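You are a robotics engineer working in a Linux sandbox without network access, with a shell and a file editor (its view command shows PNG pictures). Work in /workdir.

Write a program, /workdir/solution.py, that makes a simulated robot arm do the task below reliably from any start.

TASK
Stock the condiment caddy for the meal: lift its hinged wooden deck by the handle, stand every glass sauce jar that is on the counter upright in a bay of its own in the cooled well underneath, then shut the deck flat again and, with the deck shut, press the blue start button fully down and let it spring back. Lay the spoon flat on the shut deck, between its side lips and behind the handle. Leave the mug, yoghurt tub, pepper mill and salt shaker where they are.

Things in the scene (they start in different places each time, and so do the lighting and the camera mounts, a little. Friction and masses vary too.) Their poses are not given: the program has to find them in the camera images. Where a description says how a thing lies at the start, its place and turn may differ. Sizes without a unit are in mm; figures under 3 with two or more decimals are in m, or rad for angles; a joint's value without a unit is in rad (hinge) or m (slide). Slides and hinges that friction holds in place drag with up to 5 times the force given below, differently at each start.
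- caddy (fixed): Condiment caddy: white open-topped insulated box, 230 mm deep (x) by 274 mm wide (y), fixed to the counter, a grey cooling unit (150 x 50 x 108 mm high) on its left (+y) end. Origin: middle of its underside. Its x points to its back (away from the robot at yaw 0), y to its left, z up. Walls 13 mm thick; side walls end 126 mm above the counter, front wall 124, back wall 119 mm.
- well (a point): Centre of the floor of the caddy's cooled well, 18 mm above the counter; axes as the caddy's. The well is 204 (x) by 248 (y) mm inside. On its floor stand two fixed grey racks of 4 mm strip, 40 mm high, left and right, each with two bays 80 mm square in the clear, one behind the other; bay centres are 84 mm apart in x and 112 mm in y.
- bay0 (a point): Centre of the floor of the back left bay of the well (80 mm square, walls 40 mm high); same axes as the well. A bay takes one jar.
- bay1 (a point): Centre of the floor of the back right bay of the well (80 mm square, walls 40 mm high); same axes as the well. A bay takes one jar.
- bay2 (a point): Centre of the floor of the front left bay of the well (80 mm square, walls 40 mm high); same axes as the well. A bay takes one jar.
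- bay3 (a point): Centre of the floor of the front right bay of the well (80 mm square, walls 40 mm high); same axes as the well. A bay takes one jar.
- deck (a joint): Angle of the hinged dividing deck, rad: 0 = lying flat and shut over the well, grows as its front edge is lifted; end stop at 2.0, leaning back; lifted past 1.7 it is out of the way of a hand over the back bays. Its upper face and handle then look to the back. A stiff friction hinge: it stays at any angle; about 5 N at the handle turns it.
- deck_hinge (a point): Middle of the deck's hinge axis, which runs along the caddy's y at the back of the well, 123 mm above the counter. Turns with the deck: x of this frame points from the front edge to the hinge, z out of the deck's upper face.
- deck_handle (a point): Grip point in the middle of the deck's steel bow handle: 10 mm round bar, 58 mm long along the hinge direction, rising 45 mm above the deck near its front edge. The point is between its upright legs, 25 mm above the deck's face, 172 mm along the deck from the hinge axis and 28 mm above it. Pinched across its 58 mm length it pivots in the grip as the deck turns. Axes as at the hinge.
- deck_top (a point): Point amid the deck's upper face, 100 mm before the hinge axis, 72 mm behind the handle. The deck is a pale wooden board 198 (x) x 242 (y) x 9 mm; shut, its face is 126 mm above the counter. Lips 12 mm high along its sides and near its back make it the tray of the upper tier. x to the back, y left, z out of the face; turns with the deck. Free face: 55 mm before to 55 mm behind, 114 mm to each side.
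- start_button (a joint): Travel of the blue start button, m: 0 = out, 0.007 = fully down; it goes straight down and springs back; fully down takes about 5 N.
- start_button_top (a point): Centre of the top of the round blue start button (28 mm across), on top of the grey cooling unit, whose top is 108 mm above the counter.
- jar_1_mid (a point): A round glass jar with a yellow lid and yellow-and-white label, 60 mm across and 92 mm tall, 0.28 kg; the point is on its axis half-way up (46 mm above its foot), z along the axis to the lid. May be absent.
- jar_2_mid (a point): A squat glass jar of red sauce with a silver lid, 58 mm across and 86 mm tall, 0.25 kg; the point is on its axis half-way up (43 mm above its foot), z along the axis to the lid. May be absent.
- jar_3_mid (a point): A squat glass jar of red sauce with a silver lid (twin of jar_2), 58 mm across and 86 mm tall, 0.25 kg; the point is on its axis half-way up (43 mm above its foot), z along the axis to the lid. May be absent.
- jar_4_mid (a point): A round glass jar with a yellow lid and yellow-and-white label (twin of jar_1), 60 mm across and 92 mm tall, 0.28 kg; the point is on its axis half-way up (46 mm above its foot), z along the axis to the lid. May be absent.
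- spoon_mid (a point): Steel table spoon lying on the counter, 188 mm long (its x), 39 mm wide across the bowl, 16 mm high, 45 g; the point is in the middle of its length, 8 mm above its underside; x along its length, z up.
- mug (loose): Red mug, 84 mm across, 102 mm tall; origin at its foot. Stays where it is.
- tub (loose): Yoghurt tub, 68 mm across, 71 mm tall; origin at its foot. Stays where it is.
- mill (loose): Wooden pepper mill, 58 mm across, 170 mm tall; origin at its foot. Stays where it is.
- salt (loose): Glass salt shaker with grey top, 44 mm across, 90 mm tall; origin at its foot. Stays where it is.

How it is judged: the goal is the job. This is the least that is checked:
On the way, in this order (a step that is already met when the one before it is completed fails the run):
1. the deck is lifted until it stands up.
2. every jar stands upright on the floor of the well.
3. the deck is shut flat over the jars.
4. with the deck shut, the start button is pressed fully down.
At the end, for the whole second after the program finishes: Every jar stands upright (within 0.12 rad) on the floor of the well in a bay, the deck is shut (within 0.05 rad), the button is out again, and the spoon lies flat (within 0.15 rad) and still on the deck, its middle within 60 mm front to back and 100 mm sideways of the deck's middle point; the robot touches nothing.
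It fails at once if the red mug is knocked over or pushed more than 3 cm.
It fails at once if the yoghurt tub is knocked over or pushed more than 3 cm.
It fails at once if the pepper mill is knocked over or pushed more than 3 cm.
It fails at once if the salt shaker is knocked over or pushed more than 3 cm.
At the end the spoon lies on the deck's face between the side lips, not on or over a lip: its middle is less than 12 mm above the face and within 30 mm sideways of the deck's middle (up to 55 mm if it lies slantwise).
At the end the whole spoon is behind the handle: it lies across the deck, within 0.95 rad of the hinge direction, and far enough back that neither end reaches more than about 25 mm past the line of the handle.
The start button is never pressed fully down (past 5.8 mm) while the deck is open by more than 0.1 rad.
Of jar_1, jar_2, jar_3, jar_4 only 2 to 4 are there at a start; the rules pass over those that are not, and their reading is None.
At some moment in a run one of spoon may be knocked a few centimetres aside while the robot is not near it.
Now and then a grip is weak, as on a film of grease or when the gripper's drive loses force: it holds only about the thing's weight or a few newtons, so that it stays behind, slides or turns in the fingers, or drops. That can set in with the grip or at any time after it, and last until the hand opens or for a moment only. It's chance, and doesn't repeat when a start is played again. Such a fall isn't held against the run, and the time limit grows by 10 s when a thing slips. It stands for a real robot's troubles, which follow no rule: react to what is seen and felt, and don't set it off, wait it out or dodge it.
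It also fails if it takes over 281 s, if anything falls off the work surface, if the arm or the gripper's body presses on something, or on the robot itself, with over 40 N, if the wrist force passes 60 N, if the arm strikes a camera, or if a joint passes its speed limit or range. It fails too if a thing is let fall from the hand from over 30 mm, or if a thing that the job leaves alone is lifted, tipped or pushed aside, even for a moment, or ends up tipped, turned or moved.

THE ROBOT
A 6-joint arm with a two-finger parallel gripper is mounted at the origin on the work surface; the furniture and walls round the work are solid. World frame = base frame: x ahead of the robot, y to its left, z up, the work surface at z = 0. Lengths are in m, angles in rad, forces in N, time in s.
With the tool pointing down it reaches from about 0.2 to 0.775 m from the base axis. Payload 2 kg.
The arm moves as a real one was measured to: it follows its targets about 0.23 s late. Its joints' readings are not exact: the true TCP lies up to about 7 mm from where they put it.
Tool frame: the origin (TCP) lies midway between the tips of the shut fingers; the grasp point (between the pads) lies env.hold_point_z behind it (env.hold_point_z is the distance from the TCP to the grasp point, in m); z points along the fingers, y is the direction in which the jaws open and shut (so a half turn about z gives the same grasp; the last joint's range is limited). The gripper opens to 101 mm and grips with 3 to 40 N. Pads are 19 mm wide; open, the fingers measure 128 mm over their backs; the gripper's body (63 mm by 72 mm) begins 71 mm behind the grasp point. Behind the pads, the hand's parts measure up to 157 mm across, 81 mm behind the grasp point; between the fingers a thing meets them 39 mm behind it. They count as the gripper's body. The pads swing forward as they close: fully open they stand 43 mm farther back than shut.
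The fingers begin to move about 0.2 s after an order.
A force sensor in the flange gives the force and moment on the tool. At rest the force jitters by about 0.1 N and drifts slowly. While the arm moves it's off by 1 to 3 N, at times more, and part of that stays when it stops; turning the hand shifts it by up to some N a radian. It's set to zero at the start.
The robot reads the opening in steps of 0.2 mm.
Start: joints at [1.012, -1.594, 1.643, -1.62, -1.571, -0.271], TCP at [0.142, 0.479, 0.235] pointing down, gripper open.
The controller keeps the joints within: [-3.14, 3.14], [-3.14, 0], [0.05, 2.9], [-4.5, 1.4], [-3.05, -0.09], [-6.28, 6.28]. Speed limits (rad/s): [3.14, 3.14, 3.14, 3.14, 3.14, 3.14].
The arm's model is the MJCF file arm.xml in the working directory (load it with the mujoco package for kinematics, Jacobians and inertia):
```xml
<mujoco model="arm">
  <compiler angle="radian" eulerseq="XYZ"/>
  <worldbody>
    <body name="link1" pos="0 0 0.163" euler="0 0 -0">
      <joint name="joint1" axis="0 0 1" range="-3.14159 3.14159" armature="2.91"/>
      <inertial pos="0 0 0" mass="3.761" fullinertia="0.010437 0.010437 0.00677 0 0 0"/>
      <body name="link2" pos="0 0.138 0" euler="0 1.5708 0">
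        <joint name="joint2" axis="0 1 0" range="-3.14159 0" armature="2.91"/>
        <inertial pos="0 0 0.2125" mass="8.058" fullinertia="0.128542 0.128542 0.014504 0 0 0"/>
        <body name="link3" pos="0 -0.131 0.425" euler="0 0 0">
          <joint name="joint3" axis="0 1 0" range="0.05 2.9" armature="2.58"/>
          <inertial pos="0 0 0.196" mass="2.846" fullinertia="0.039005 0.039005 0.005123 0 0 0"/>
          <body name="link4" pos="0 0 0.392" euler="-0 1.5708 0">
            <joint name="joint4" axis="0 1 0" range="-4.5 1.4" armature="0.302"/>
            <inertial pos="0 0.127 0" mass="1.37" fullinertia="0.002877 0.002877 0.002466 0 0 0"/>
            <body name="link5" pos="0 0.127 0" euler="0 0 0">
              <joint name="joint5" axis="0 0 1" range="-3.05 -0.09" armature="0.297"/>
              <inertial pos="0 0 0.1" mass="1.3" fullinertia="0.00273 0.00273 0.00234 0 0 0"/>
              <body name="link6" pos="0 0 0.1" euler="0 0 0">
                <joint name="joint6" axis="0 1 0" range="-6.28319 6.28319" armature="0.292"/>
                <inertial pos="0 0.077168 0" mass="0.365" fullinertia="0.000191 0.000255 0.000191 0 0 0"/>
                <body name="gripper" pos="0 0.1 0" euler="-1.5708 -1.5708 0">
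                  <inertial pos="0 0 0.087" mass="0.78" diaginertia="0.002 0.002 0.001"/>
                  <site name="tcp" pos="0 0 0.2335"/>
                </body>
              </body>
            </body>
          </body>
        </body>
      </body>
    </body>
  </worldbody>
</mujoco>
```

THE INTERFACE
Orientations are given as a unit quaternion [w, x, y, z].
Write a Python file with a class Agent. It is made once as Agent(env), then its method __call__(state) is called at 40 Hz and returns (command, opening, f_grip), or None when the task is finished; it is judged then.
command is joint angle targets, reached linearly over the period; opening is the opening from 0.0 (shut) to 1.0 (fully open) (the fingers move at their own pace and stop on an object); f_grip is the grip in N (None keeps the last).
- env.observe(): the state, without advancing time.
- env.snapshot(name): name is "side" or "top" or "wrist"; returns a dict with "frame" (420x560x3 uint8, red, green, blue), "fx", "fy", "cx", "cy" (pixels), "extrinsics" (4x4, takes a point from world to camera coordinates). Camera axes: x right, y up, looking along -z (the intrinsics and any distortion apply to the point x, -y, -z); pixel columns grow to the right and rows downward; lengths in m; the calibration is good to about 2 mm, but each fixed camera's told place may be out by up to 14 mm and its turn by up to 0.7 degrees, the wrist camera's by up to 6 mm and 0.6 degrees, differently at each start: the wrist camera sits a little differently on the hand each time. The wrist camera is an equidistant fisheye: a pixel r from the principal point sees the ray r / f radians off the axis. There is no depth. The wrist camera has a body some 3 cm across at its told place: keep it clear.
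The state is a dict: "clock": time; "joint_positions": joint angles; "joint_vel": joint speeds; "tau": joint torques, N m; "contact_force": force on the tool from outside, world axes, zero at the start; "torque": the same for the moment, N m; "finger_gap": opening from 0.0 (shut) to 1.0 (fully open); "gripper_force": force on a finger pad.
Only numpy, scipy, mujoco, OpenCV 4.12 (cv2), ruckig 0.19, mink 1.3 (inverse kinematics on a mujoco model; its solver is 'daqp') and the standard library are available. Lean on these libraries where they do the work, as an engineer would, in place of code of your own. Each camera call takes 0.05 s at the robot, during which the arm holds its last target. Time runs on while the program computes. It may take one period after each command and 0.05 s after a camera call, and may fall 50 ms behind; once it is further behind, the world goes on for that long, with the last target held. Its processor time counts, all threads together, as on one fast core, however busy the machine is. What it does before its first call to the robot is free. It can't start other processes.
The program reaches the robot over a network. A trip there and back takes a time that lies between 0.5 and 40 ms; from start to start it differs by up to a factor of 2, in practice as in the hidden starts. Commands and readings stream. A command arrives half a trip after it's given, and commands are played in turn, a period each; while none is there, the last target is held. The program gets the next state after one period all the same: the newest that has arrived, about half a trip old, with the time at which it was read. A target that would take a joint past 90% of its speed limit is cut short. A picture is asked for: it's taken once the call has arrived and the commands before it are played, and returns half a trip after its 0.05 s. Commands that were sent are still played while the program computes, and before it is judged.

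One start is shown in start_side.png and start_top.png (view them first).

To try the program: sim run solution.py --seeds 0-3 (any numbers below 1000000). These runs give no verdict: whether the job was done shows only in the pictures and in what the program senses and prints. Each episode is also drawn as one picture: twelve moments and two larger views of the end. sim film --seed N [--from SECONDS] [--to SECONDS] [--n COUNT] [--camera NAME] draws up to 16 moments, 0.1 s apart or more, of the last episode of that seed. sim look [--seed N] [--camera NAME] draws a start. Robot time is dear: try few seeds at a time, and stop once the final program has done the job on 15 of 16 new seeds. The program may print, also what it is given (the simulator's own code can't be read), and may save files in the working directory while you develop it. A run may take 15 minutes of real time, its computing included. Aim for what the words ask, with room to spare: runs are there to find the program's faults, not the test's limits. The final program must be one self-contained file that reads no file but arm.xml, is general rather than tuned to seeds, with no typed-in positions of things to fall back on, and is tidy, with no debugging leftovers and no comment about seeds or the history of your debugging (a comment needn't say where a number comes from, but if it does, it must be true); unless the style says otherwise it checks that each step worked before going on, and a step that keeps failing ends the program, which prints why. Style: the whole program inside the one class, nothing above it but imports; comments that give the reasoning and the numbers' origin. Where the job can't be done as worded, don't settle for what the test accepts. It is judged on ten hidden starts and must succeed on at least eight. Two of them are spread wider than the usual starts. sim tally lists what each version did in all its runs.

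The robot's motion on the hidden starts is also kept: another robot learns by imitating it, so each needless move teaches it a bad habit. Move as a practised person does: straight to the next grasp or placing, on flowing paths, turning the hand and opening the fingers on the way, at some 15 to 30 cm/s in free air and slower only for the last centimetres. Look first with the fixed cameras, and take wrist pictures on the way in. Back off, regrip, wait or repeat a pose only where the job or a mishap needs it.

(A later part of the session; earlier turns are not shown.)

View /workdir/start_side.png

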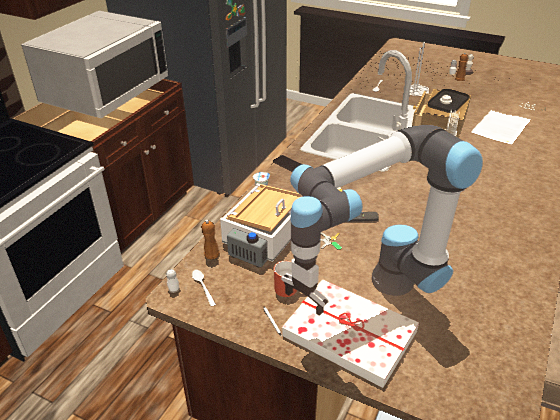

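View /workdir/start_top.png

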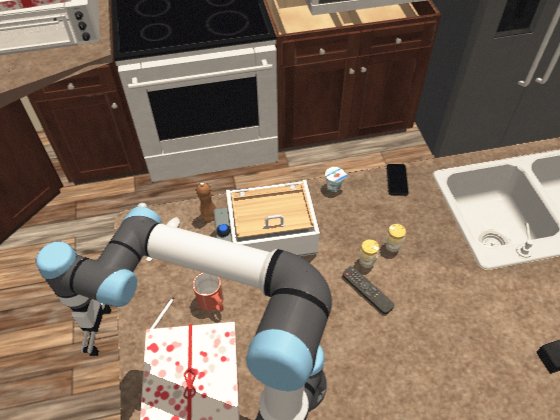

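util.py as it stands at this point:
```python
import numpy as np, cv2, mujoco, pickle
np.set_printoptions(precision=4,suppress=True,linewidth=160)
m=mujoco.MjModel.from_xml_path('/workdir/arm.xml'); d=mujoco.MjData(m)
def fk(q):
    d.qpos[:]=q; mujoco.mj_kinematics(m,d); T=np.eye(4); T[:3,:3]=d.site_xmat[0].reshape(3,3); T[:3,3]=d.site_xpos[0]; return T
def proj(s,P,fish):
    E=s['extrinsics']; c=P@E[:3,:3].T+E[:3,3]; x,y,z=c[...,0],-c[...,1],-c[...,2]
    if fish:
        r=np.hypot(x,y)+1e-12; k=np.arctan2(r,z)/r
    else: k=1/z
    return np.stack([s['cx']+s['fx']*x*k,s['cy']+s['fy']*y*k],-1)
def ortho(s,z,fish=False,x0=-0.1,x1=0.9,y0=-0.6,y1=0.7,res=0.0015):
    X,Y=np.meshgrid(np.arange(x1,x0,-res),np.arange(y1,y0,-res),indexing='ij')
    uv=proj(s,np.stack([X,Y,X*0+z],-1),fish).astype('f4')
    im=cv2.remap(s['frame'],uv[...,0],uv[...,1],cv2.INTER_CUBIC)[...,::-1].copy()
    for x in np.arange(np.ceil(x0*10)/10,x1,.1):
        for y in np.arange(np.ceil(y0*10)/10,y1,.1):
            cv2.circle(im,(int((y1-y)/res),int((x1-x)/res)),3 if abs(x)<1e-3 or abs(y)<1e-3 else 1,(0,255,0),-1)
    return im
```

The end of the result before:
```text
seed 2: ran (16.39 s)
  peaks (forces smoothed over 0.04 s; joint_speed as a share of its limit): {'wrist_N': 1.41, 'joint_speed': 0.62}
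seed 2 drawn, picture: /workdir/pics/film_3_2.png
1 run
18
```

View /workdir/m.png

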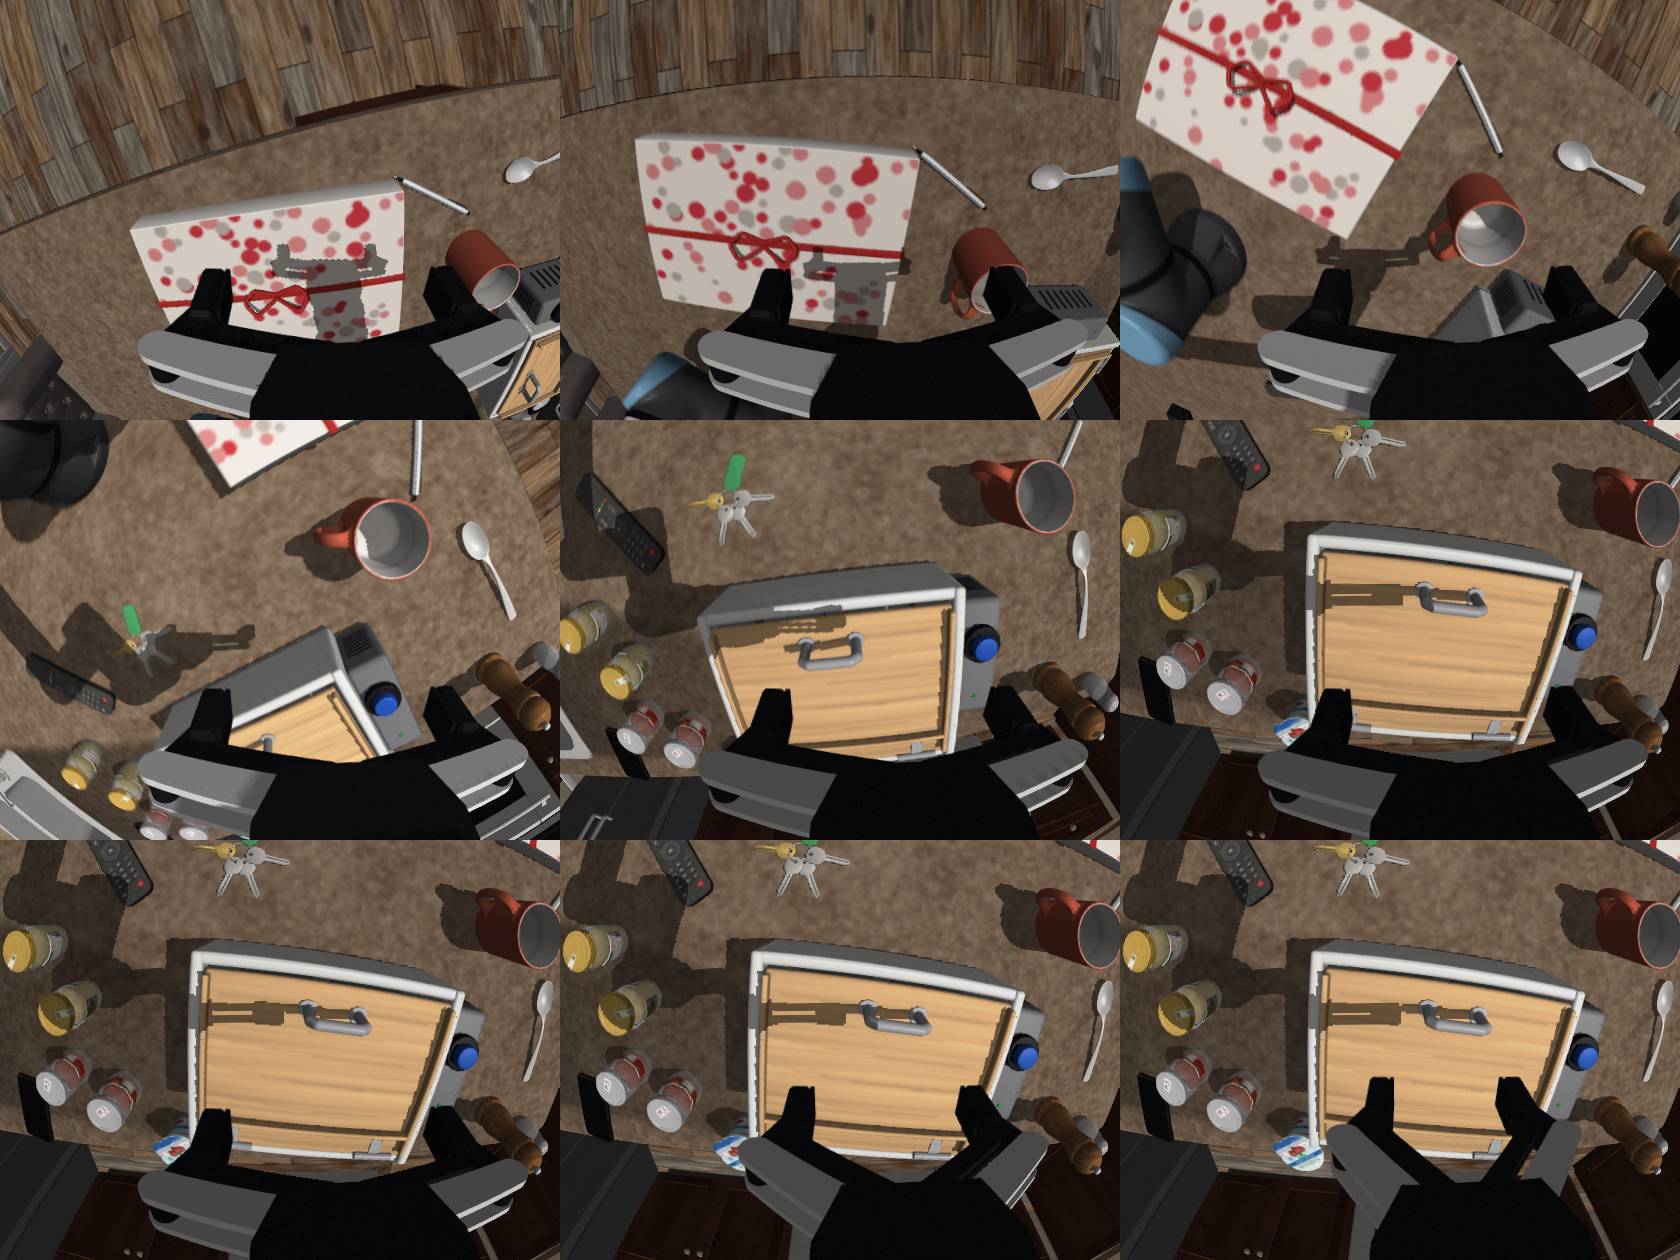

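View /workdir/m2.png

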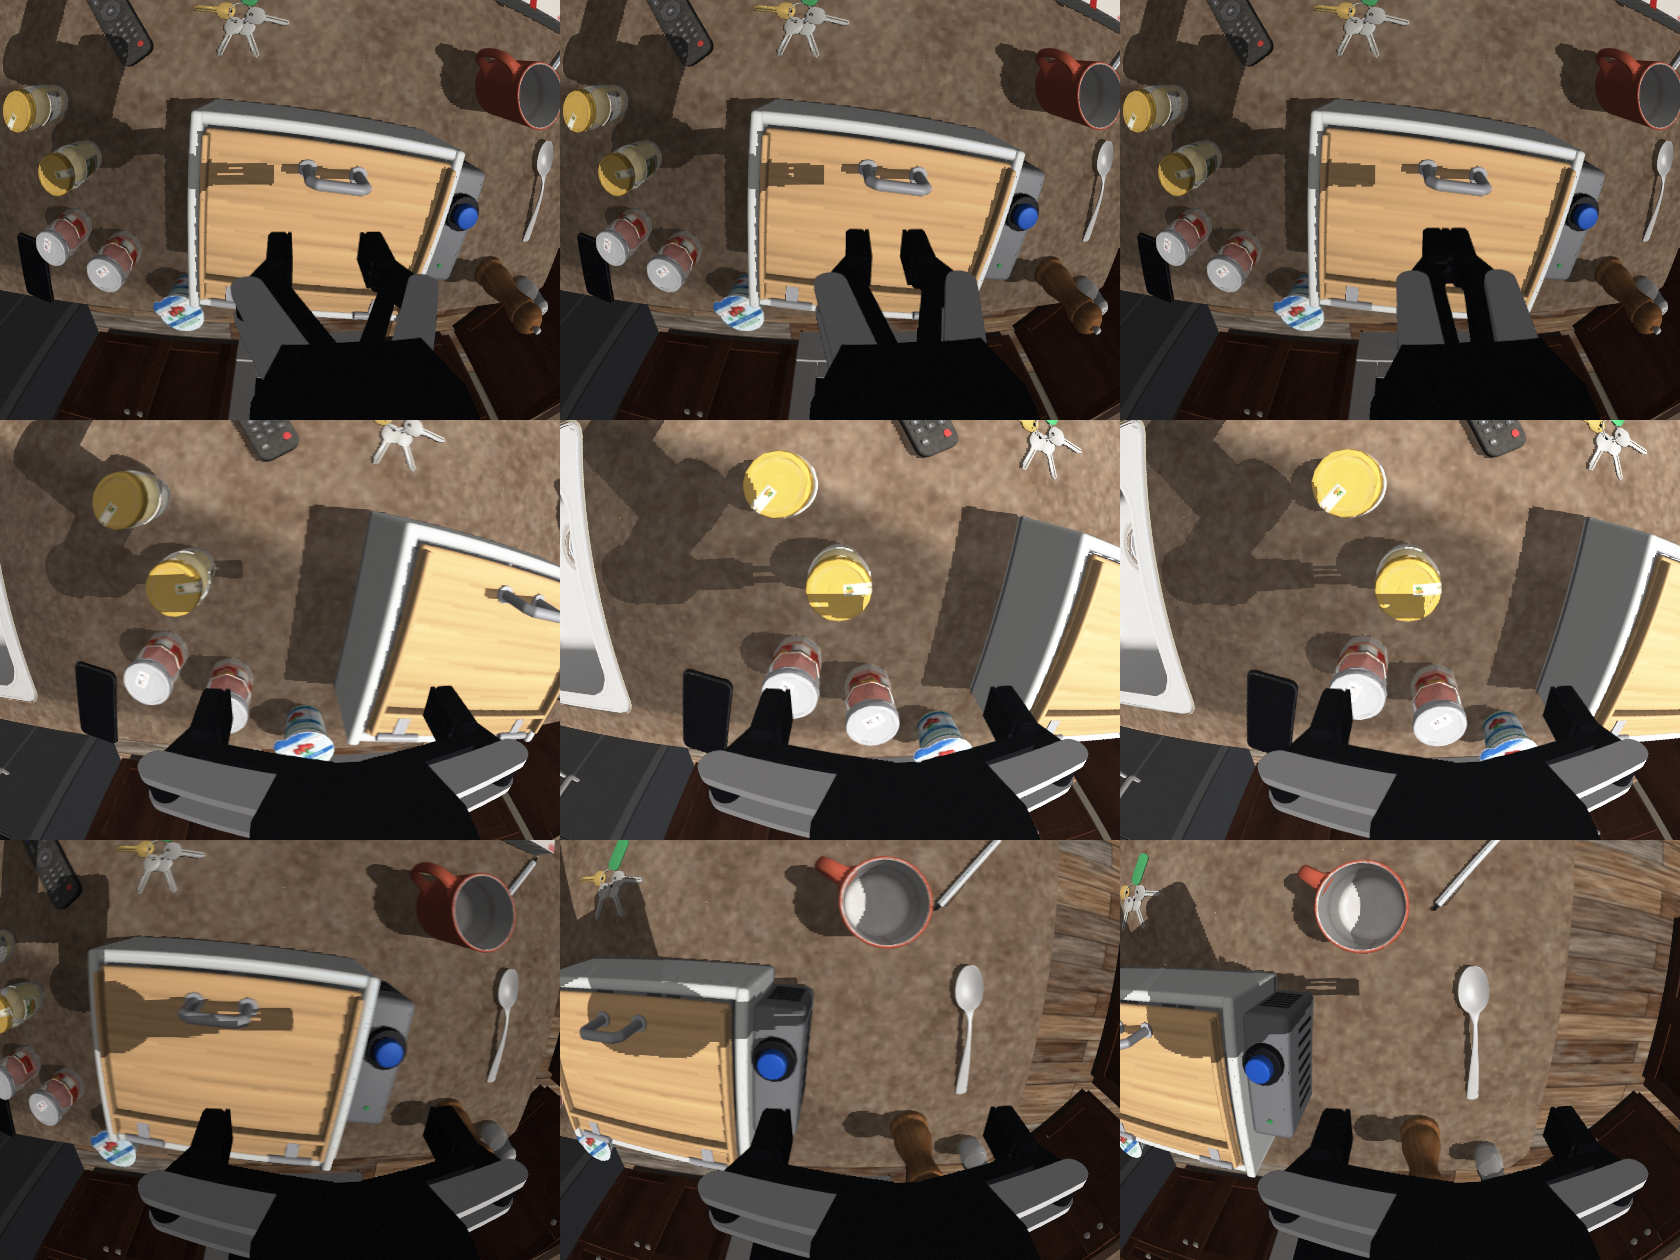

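```bash
cd /workdir; python -c "
from util import *
S,L=pickle.load(open('data/ex0.pkl','rb'))
t=np.array([l[0]['clock'] for l in L]); q=np.array([l[0]['joint_positions'] for l in L]); c=np.array([l[1][0] for l in L])
print(np.round(np.diff(t)[:70],3))
for lag in (.15,.2,.23,.26,.3):
  print(lag,[np.round(np.abs(np.interp(t-lag,t,c[:,j])-q[:,j]).max(),4) for j in range(6)])
for s in S:
  if s['name']=='wrist': print(s['state']['clock'],s['state']['finger_gap'],(np.linalg.inv(fk(s['state']['joint_positions']))@np.linalg.inv(s['extrinsics']))[:3,3], list(s.keys())[5:])
for i in range(124,200,3): print(t[i],(fk(q[i])[:3,3]-fk(c[i])[:3,3])*1000,L[i][0]['contact_force'],L[i][0]['finger_gap'],L[i][1][1])
W=[s for s in S if s['name']=='wrist']
cv2.imwrite('m.png',cv2.resize(W[11]['frame'][80:350,160:520,::-1],None,fx=4,fy=4,interpolation=cv2.INTER_CUBIC))
cv2.imwrite('m2.png',np.vstack([np.hstack([ortho(W[i],.126,True,.4,.76,-.22,.24,.0006) for i in j]) for j in ((4,5),(11,15))]))
"
```

View /workdir/m.png

View /workdir/m2.png

```text
[0.258 0.025 0.025 0.025 0.025 0.025 0.025 0.025 0.025 0.025 0.025 0.025 0.025 0.025 0.025 0.025 0.025 0.025 0.025 0.025 0.025 0.025 0.025 0.025 0.025 0.025
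 0.025 0.025 0.025 0.025 0.025 0.025 0.025 0.025 0.025 0.025 0.025 0.025 0.025 0.025 0.025 0.025 0.025 0.025 0.108 0.025 0.025 0.025 0.025 0.025 0.025 0.025
 0.025 0.025 0.025 0.025 0.025 0.025 0.025 0.025 0.025 0.025 0.025 0.025 0.108 0.025 0.025 0.025 0.025 0.025]
0.15 [np.float64(0.122), np.float64(0.0429), np.float64(0.032), np.float64(0.0355), np.float64(0.0002), np.float64(0.26)]
0.2 [np.float64(0.089), np.float64(0.031), np.float64(0.0231), np.float64(0.022), np.float64(0.0002), np.float64(0.191)]
0.23 [np.float64(0.0723), np.float64(0.0252), np.float64(0.0188), np.float64(0.0146), np.float64(0.0002), np.float64(0.155)]
0.26 [np.float64(0.0537), np.float64(0.0187), np.float64(0.0141), np.float64(0.0089), np.float64(0.0002), np.float64(0.115)]
0.3 [np.float64(0.0333), np.float64(0.0116), np.float64(0.0102), np.float64(0.0116), np.float64(0.0002), np.float64(0.073)]
0.2333 0.9995039682539683 [ 0.0957 -0.0233 -0.1743] ['extrinsics', 'name', 'state']
1.4167 0.9995039682539683 [ 0.1063 -0.0261 -0.174 ] ['extrinsics', 'name', 'state']
2.0 0.9995039682539683 [ 0.1133 -0.02   -0.1739] ['extrinsics', 'name', 'state']
2.5583 0.9995039682539683 [ 0.1114 -0.0122 -0.1739] ['extrinsics', 'name', 'state']
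3.1167 0.9995039682539683 [ 0.1035 -0.0128 -0.174 ] ['extrinsics', 'name', 'state']
3.85 0.9995039682539683 [ 0.0964 -0.0219 -0.1743] ['extrinsics', 'name', 'state']
4.6333 0.9995039682539683 [ 0.0957 -0.0233 -0.1743] ['extrinsics', 'name', 'state']
5.4167 0.7996031746031746 [ 0.0957 -0.0233 -0.1743] ['extrinsics', 'name', 'state']
6.2 0.5997023809523809 [ 0.0957 -0.0233 -0.1743] ['extrinsics', 'name', 'state']
6.9833 0.3998015873015873 [ 0.0957 -0.0233 -0.1743] ['extrinsics', 'name', 'state']
7.7667 0.19990079365079366 [ 0.0957 -0.0232 -0.1743] ['extrinsics', 'name', 'state']
8.55 -0.0 [ 0.0957 -0.0232 -0.1743] ['extrinsics', 'name', 'state']
10.05 0.9995039682539683 [ 0.0966 -0.0096 -0.1776] ['extrinsics', 'name', 'state']
10.6833 0.9995039682539683 [ 0.0959 -0.0208 -0.1749] ['extrinsics', 'name', 'state']
11.1667 0.9995039682539683 [ 0.0957 -0.0232 -0.1743] ['extrinsics', 'name', 'state']
13.9083 0.9995039682539683 [ 0.0951 -0.039  -0.1752] ['extrinsics', 'name', 'state']
14.4917 0.9995039682539683 [ 0.0951 -0.0353 -0.175 ] ['extrinsics', 'name', 'state']
15.075 0.9995039682539683 [ 0.0956 -0.0251 -0.1744] ['extrinsics', 'name', 'state']
3.6667 [-4.5335  7.438  -0.2228] [-1.368   1.3877  0.2738] 0.9995039682539683 1.0
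3.7417 [-2.7904  4.5778 -0.1478] [-1.5175  2.1856  0.1509] 0.9995039682539683 1.0
3.9 [-0.8227  1.342  -0.0555] [-1.3224  2.5589  0.4505] 0.9995039682539683 1
3.975 [-0.4406  0.708  -0.0392] [-1.2863  2.7083  0.2152] 0.9995039682539683 1
4.05 [-0.2338  0.3747 -0.0238] [-0.6987  2.0118  0.0566] 0.9995039682539683 1
4.125 [-0.1177  0.1898 -0.0055] [-1.0785  2.0981  0.4248] 0.9995039682539683 1
4.2 [-0.0694  0.0995 -0.014 ] [-1.3381  2.2676  0.5448] 0.9995039682539683 1
4.275 [-0.0298  0.0493 -0.0073] [-1.0069  2.3607  0.4648] 0.9995039682539683 1
4.35 [-0.0167  0.0274 -0.0055] [-0.9507  2.3839  0.5013] 0.9995039682539683 1
4.425 [-0.0117  0.0142 -0.0102] [-1.0278  2.3241  0.8294] 0.9995039682539683 1
4.5 [-0.0063 -0.0034  0.0016] [-0.7169  2.7516  0.7251] 0.9995039682539683 1
4.6583 [-0.0059  0.012  -0.0102] [-0.7289  2.585   0.8132] 0.9995039682539683 0.8
4.7333 [ 0.0005 -0.0074 -0.0031] [-0.6707  2.6564  0.9096] 0.9995039682539683 0.8
4.8083 [-0.0043 -0.0042 -0.009 ] [-0.7653  2.7975  0.4273] 0.9995039682539683 0.8
4.8833 [ 0.0139 -0.0068  0.0217] [-0.7528  2.3834  0.8245] 0.9933531746031745 0.8
4.9583 [-0.0001 -0.0015  0.0022] [-0.7728  2.4827  0.4635] 0.9456845238095237 0.8
5.0333 [-0.0039 -0.0001  0.001 ] [-1.0292  2.5887  0.4774] 0.8780257936507937 0.8
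5.1083 [-0.0073  0.0069 -0.0049] [-0.5768  2.289   0.3694] 0.8042162698412698 0.8
5.1833 [-0.0025  0.0051 -0.0043] [-0.6722  2.4193  0.5666] 0.7996031746031746 0.8
5.2583 [ 0.0012  0.0037 -0.0031] [-0.6397  2.4812  0.6929] 0.7996031746031746 0.8
5.3333 [ 0.0023  0.0019 -0.0031] [-0.717   2.4057  0.6913] 0.7996031746031746 0.6
5.4917 [-0.0012  0.0003  0.0022] [-0.5758  2.6076  0.7975] 0.7996031746031746 0.6
5.5667 [-0.0006 -0.0056 -0.0031] [-0.5701  2.3638  0.699 ] 0.7996031746031746 0.6
5.6417 [-0.0029 -0.0004 -0.009 ] [-0.6239  2.5868  0.9782] 0.7996031746031746 0.6
5.7167 [-0.0014 -0.0066  0.0122] [-0.7255  2.3303  0.4769] 0.7288690476190476 0.6
5.7917 [-0.0029 -0.0004 -0.0043] [-0.7105  2.4272  0.3799] 0.6350694444444445 0.6
```

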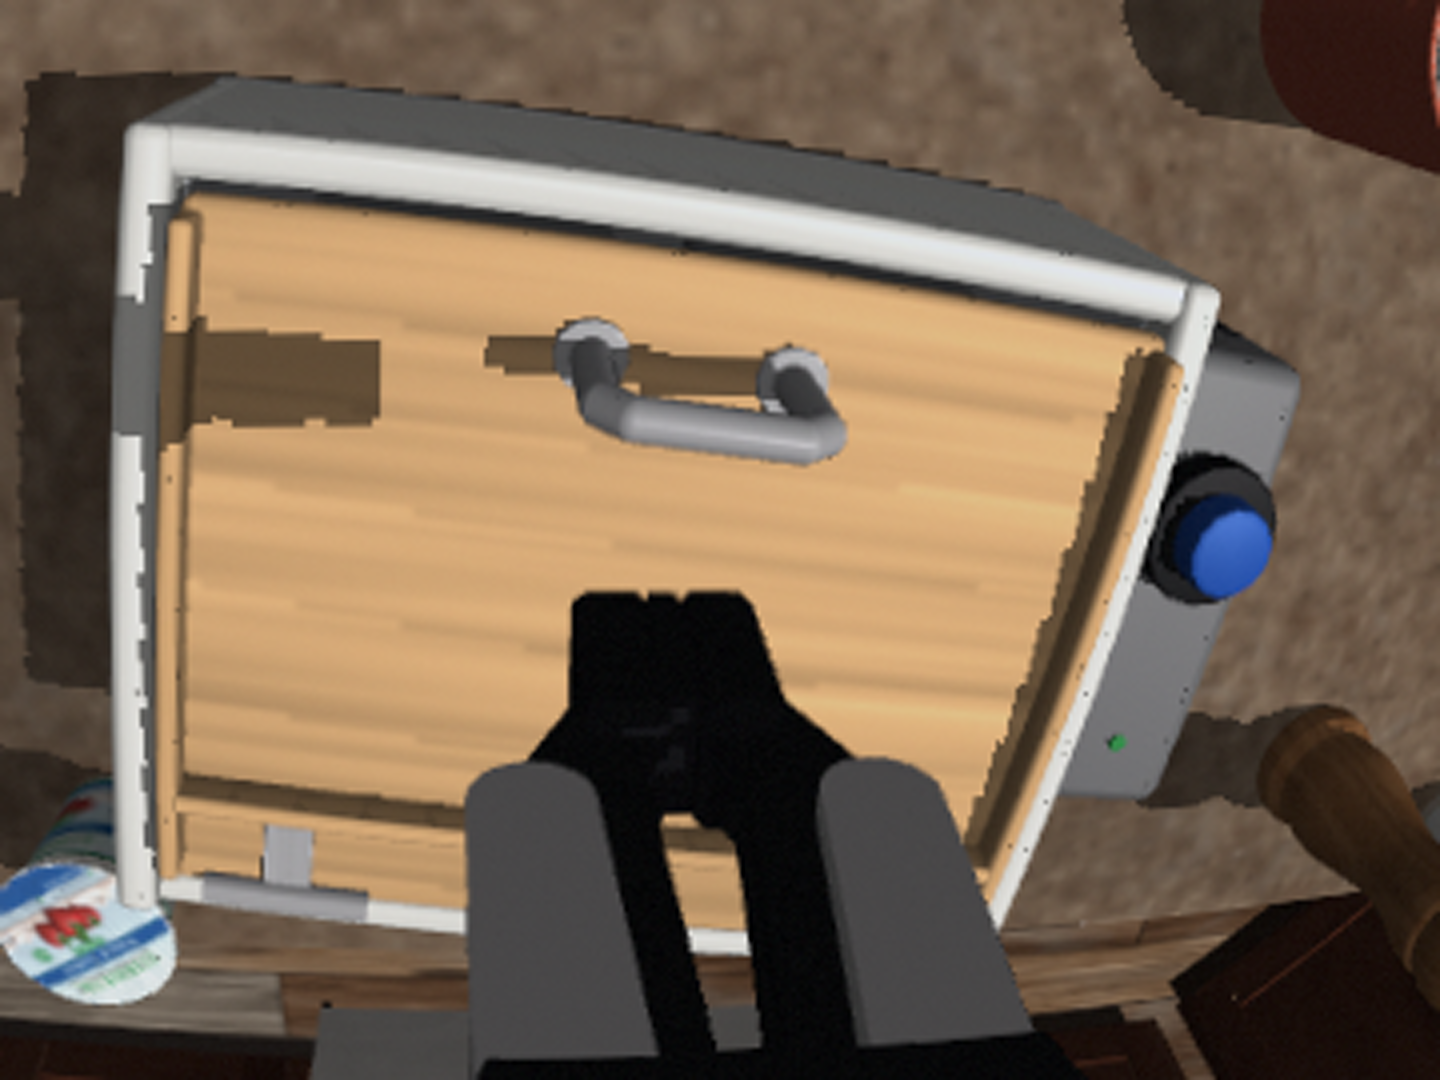

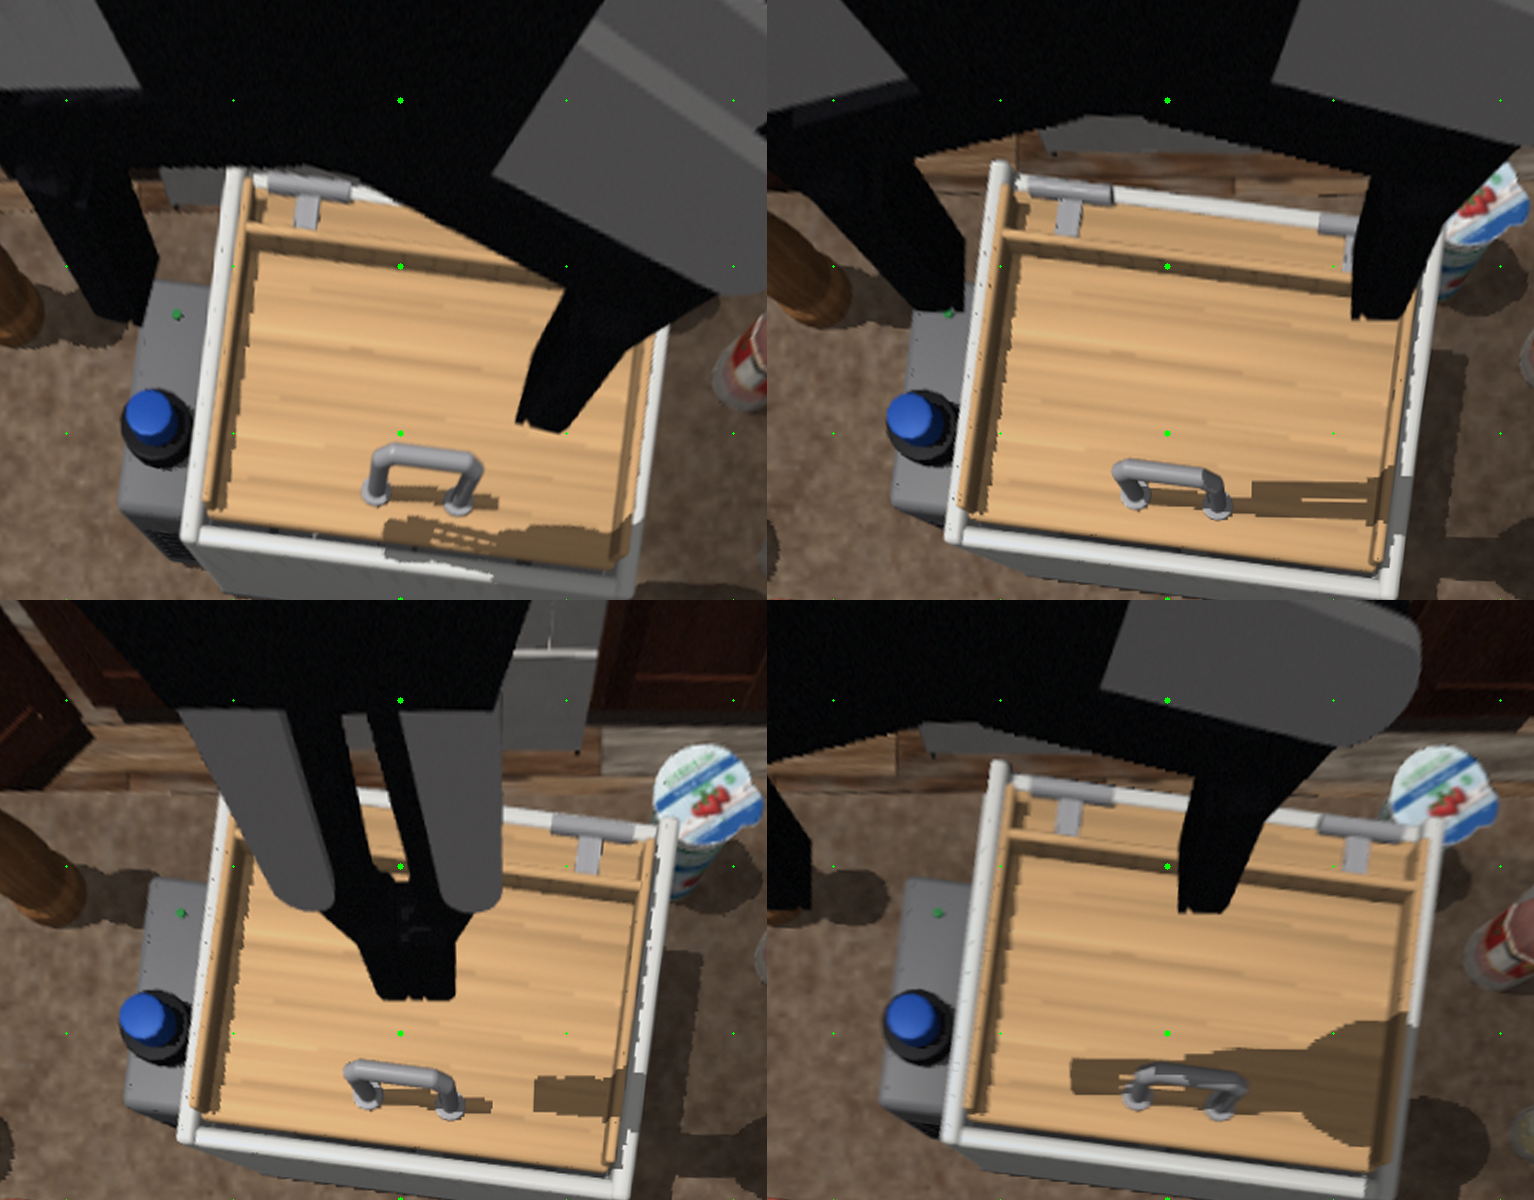

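```bash
cd /workdir; mkdir -p looks; for s in $(seq 0 39); do for c in wrist side top; do f=$(sim look --seed $s --camera $c | awk '{print $2}'); cp $f looks/${c}_$s.png; done; done; python -c "
from util import *
D=pickle.load(open('data/start1.pkl','rb'))
print(np.abs(cv2.imread('looks/wrist_0.png')[...,::-1].astype(int)-D['wrist']['frame']).mean(),np.abs(cv2.imread('looks/top_0.png')[...,::-1].astype(int)-D['top']['frame']).mean())
ims=[cv2.resize(cv2.imread(f'looks/side_{i}.png')[160:345,135:345],None,fx=1.5,fy=1.5) for i in range(36)]
cv2.imwrite('m.png',np.vstack([np.hstack(ims[i*6:i*6+6]) for i in range(6)]))
ims=[cv2.imread(f'looks/wrist_{i}.png')[230:420,120:560] for i in range(24)]
cv2.imwrite('m2.png',np.vstack([np.hstack(ims[i*4:i*4+4]) for i in range(6)]))
"
```

View /workdir/m.png

View /workdir/m2.png

```text
0.7249447278911565 1.5364725056689343
```

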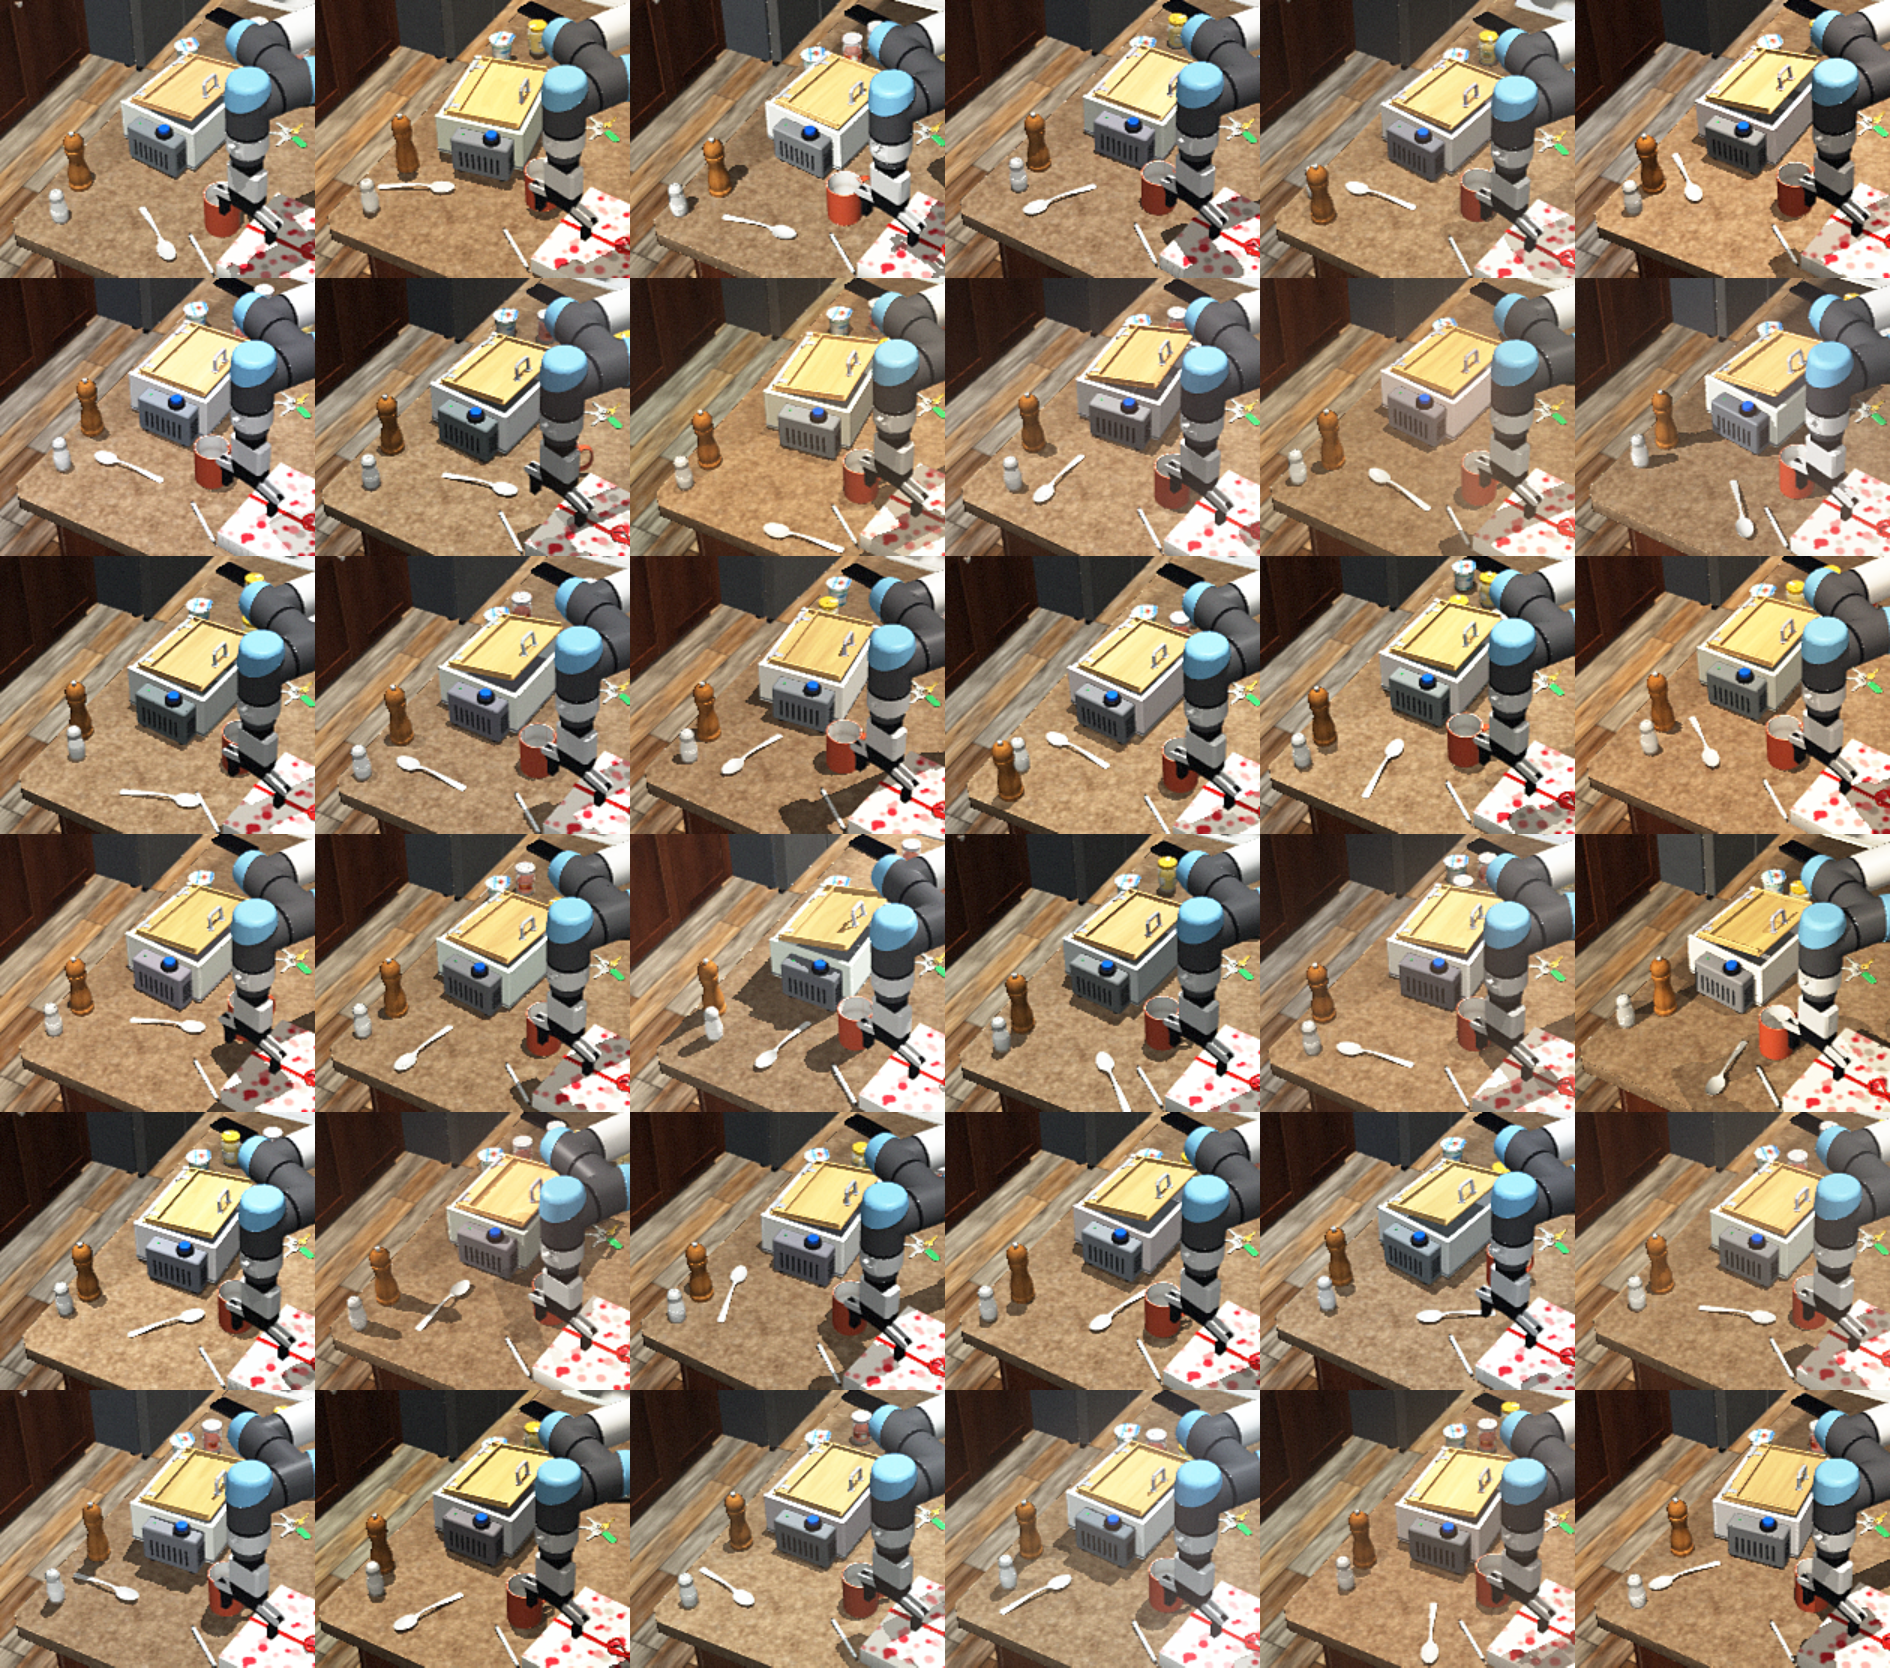

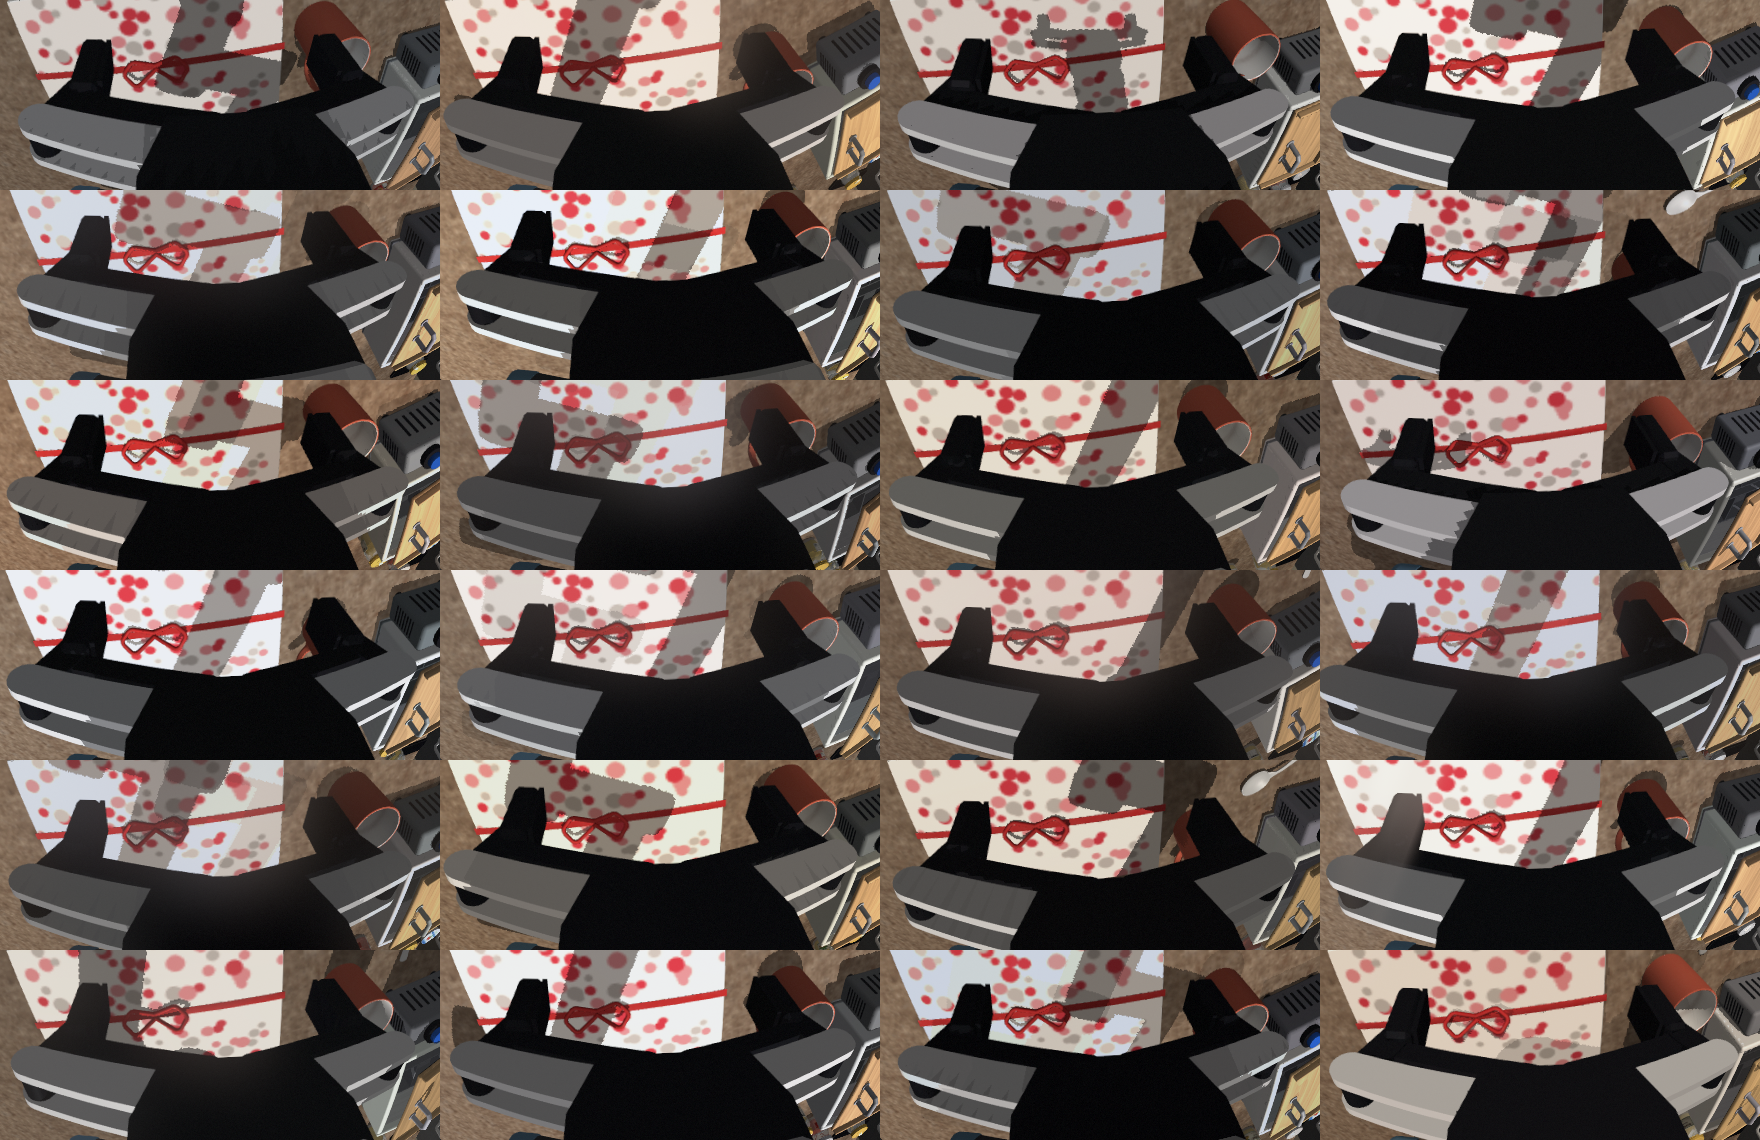

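```bash
cd /workdir; cat > p1.py <<'E'
from util import *
from scipy.spatial.transform import Rotation as Rot
from scipy.ndimage import map_coordinates
D=pickle.load(open('data/start1.pkl','rb')); W=D['wrist']; T=fk(D['state']['joint_positions'])
E0=W['extrinsics']@T
im=cv2.imread('looks/wrist_5.png')
cv2.imwrite('m.png',cv2.resize(im[240:380,150:500],None,fx=5,fy=5,interpolation=cv2.INTER_CUBIC))
E
python p1.py
```

View /workdir/m.png

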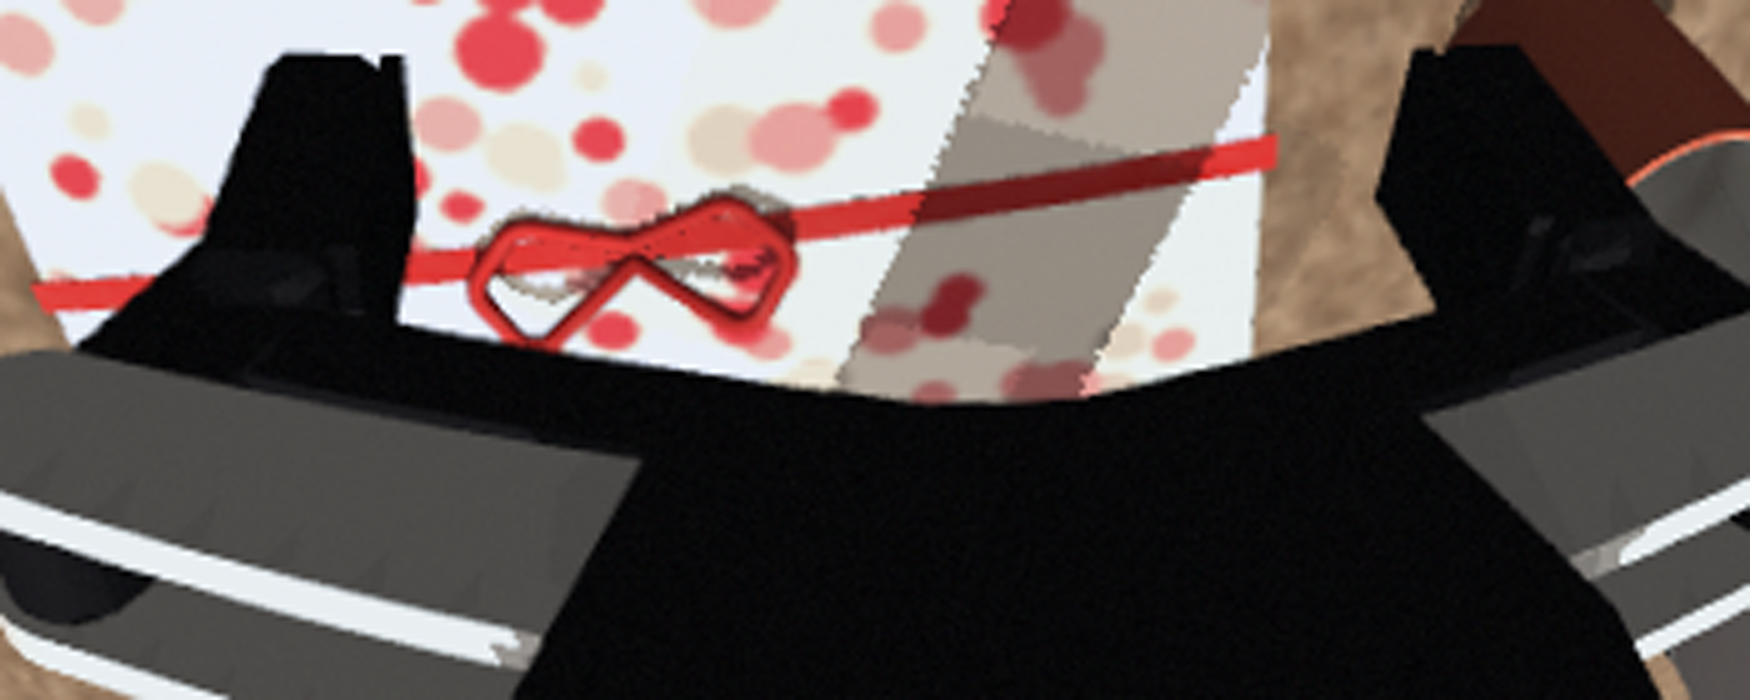

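```bash
cd /workdir; cat > p1.py <<'E'
from util import *
from scipy.spatial.transform import Rotation as Rot
from scipy.optimize import least_squares
D=pickle.load(open('data/start1.pkl','rb')); W=D['wrist']; T=fk(D['state']['joint_positions'])
E0=W['extrinsics']@T
def cam(p):
    M=np.eye(4); M[:3,:3]=Rot.from_rotvec(p[3:]).as_matrix(); M[:3,3]=p[:3]; return dict(W,extrinsics=M@E0)
px=lambda u,v:np.array([150+(u-2)/5,240+(v-2)/5])
pairs={'tipin':((403,57),(1415,50)),'far':((415,215),(1378,195)),'tipout':((272,62),(1520,45)),'outbase':((203,240),(1655,215)),'grey':((640,460),(1422,415)),'grey2':((530,660),(1575,560)),'greyout':((80,350),(1745,315)),'link':((398,322),(1437,312)),'link2':((900,400),(1080,398))}
mir=np.array([1,-1,1])
P={'tipin':[.0095,.0505,-.043],'far':[-.0095,.0505,-.043]}
r=least_squares(lambda p:np.r_[np.concatenate([np.r_[proj(cam(p),np.array(P[k])*mir,1)-px(*pairs[k][0]),proj(cam(p),np.array(P[k]),1)-px(*pairs[k][1])] for k in P]),p[:3]/.004,p[3:]/.004],np.zeros(6)); print(r.x,r.fun)
c=cam(r.x)
for k,(a,b) in pairs.items():
    s=least_squares(lambda X:np.r_[proj(c,X*mir,1)-px(*a),proj(c,X,1)-px(*b)],[0,.05,-.05]); print(k,s.x*1000,s.fun)
E
python p1.py
```

```text
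[ 0.0022  0.0043  0.0006  0.0009 -0.0006 -0.0009] [-0.2413  0.0759  0.0739 -0.7958  0.4004  0.3178 -0.3354  0.5589  0.5419  1.0761  0.1548  0.2146 -0.1378 -0.2345]
tipin [  9.4508  50.3566 -43.2397] [-0.0064  0.4326 -0.0175 -0.4607]
far [ -9.3069  50.7018 -42.8917] [ 0.0029 -0.1224  0.0082  0.1294]
tipout [  8.868   63.3141 -42.9606] [ 0.007  -0.3208  0.0155  0.3459]
outbase [ 10.2575  62.5569 -73.7341] [-0.0521  1.1062 -0.1229 -1.2231]
grey [ 13.7783  27.0423 -99.388 ] [ 0.002  -0.3936  0.0469  0.4213]
grey2 [  12.9479   33.2285 -114.7602] [ 0.0598 -2.2576  0.4385  2.4781]
greyout [  1.9168  73.3599 -79.1336] [-0.1228  1.5959 -0.2564 -1.7785]
link [ -8.6743  49.881  -61.7065] [-0.0618  1.8944 -0.1844 -2.0204]
link2 [  1.8797   7.2027 -82.0218] [ 0.0165  0.551  -0.0302 -0.5585]
```

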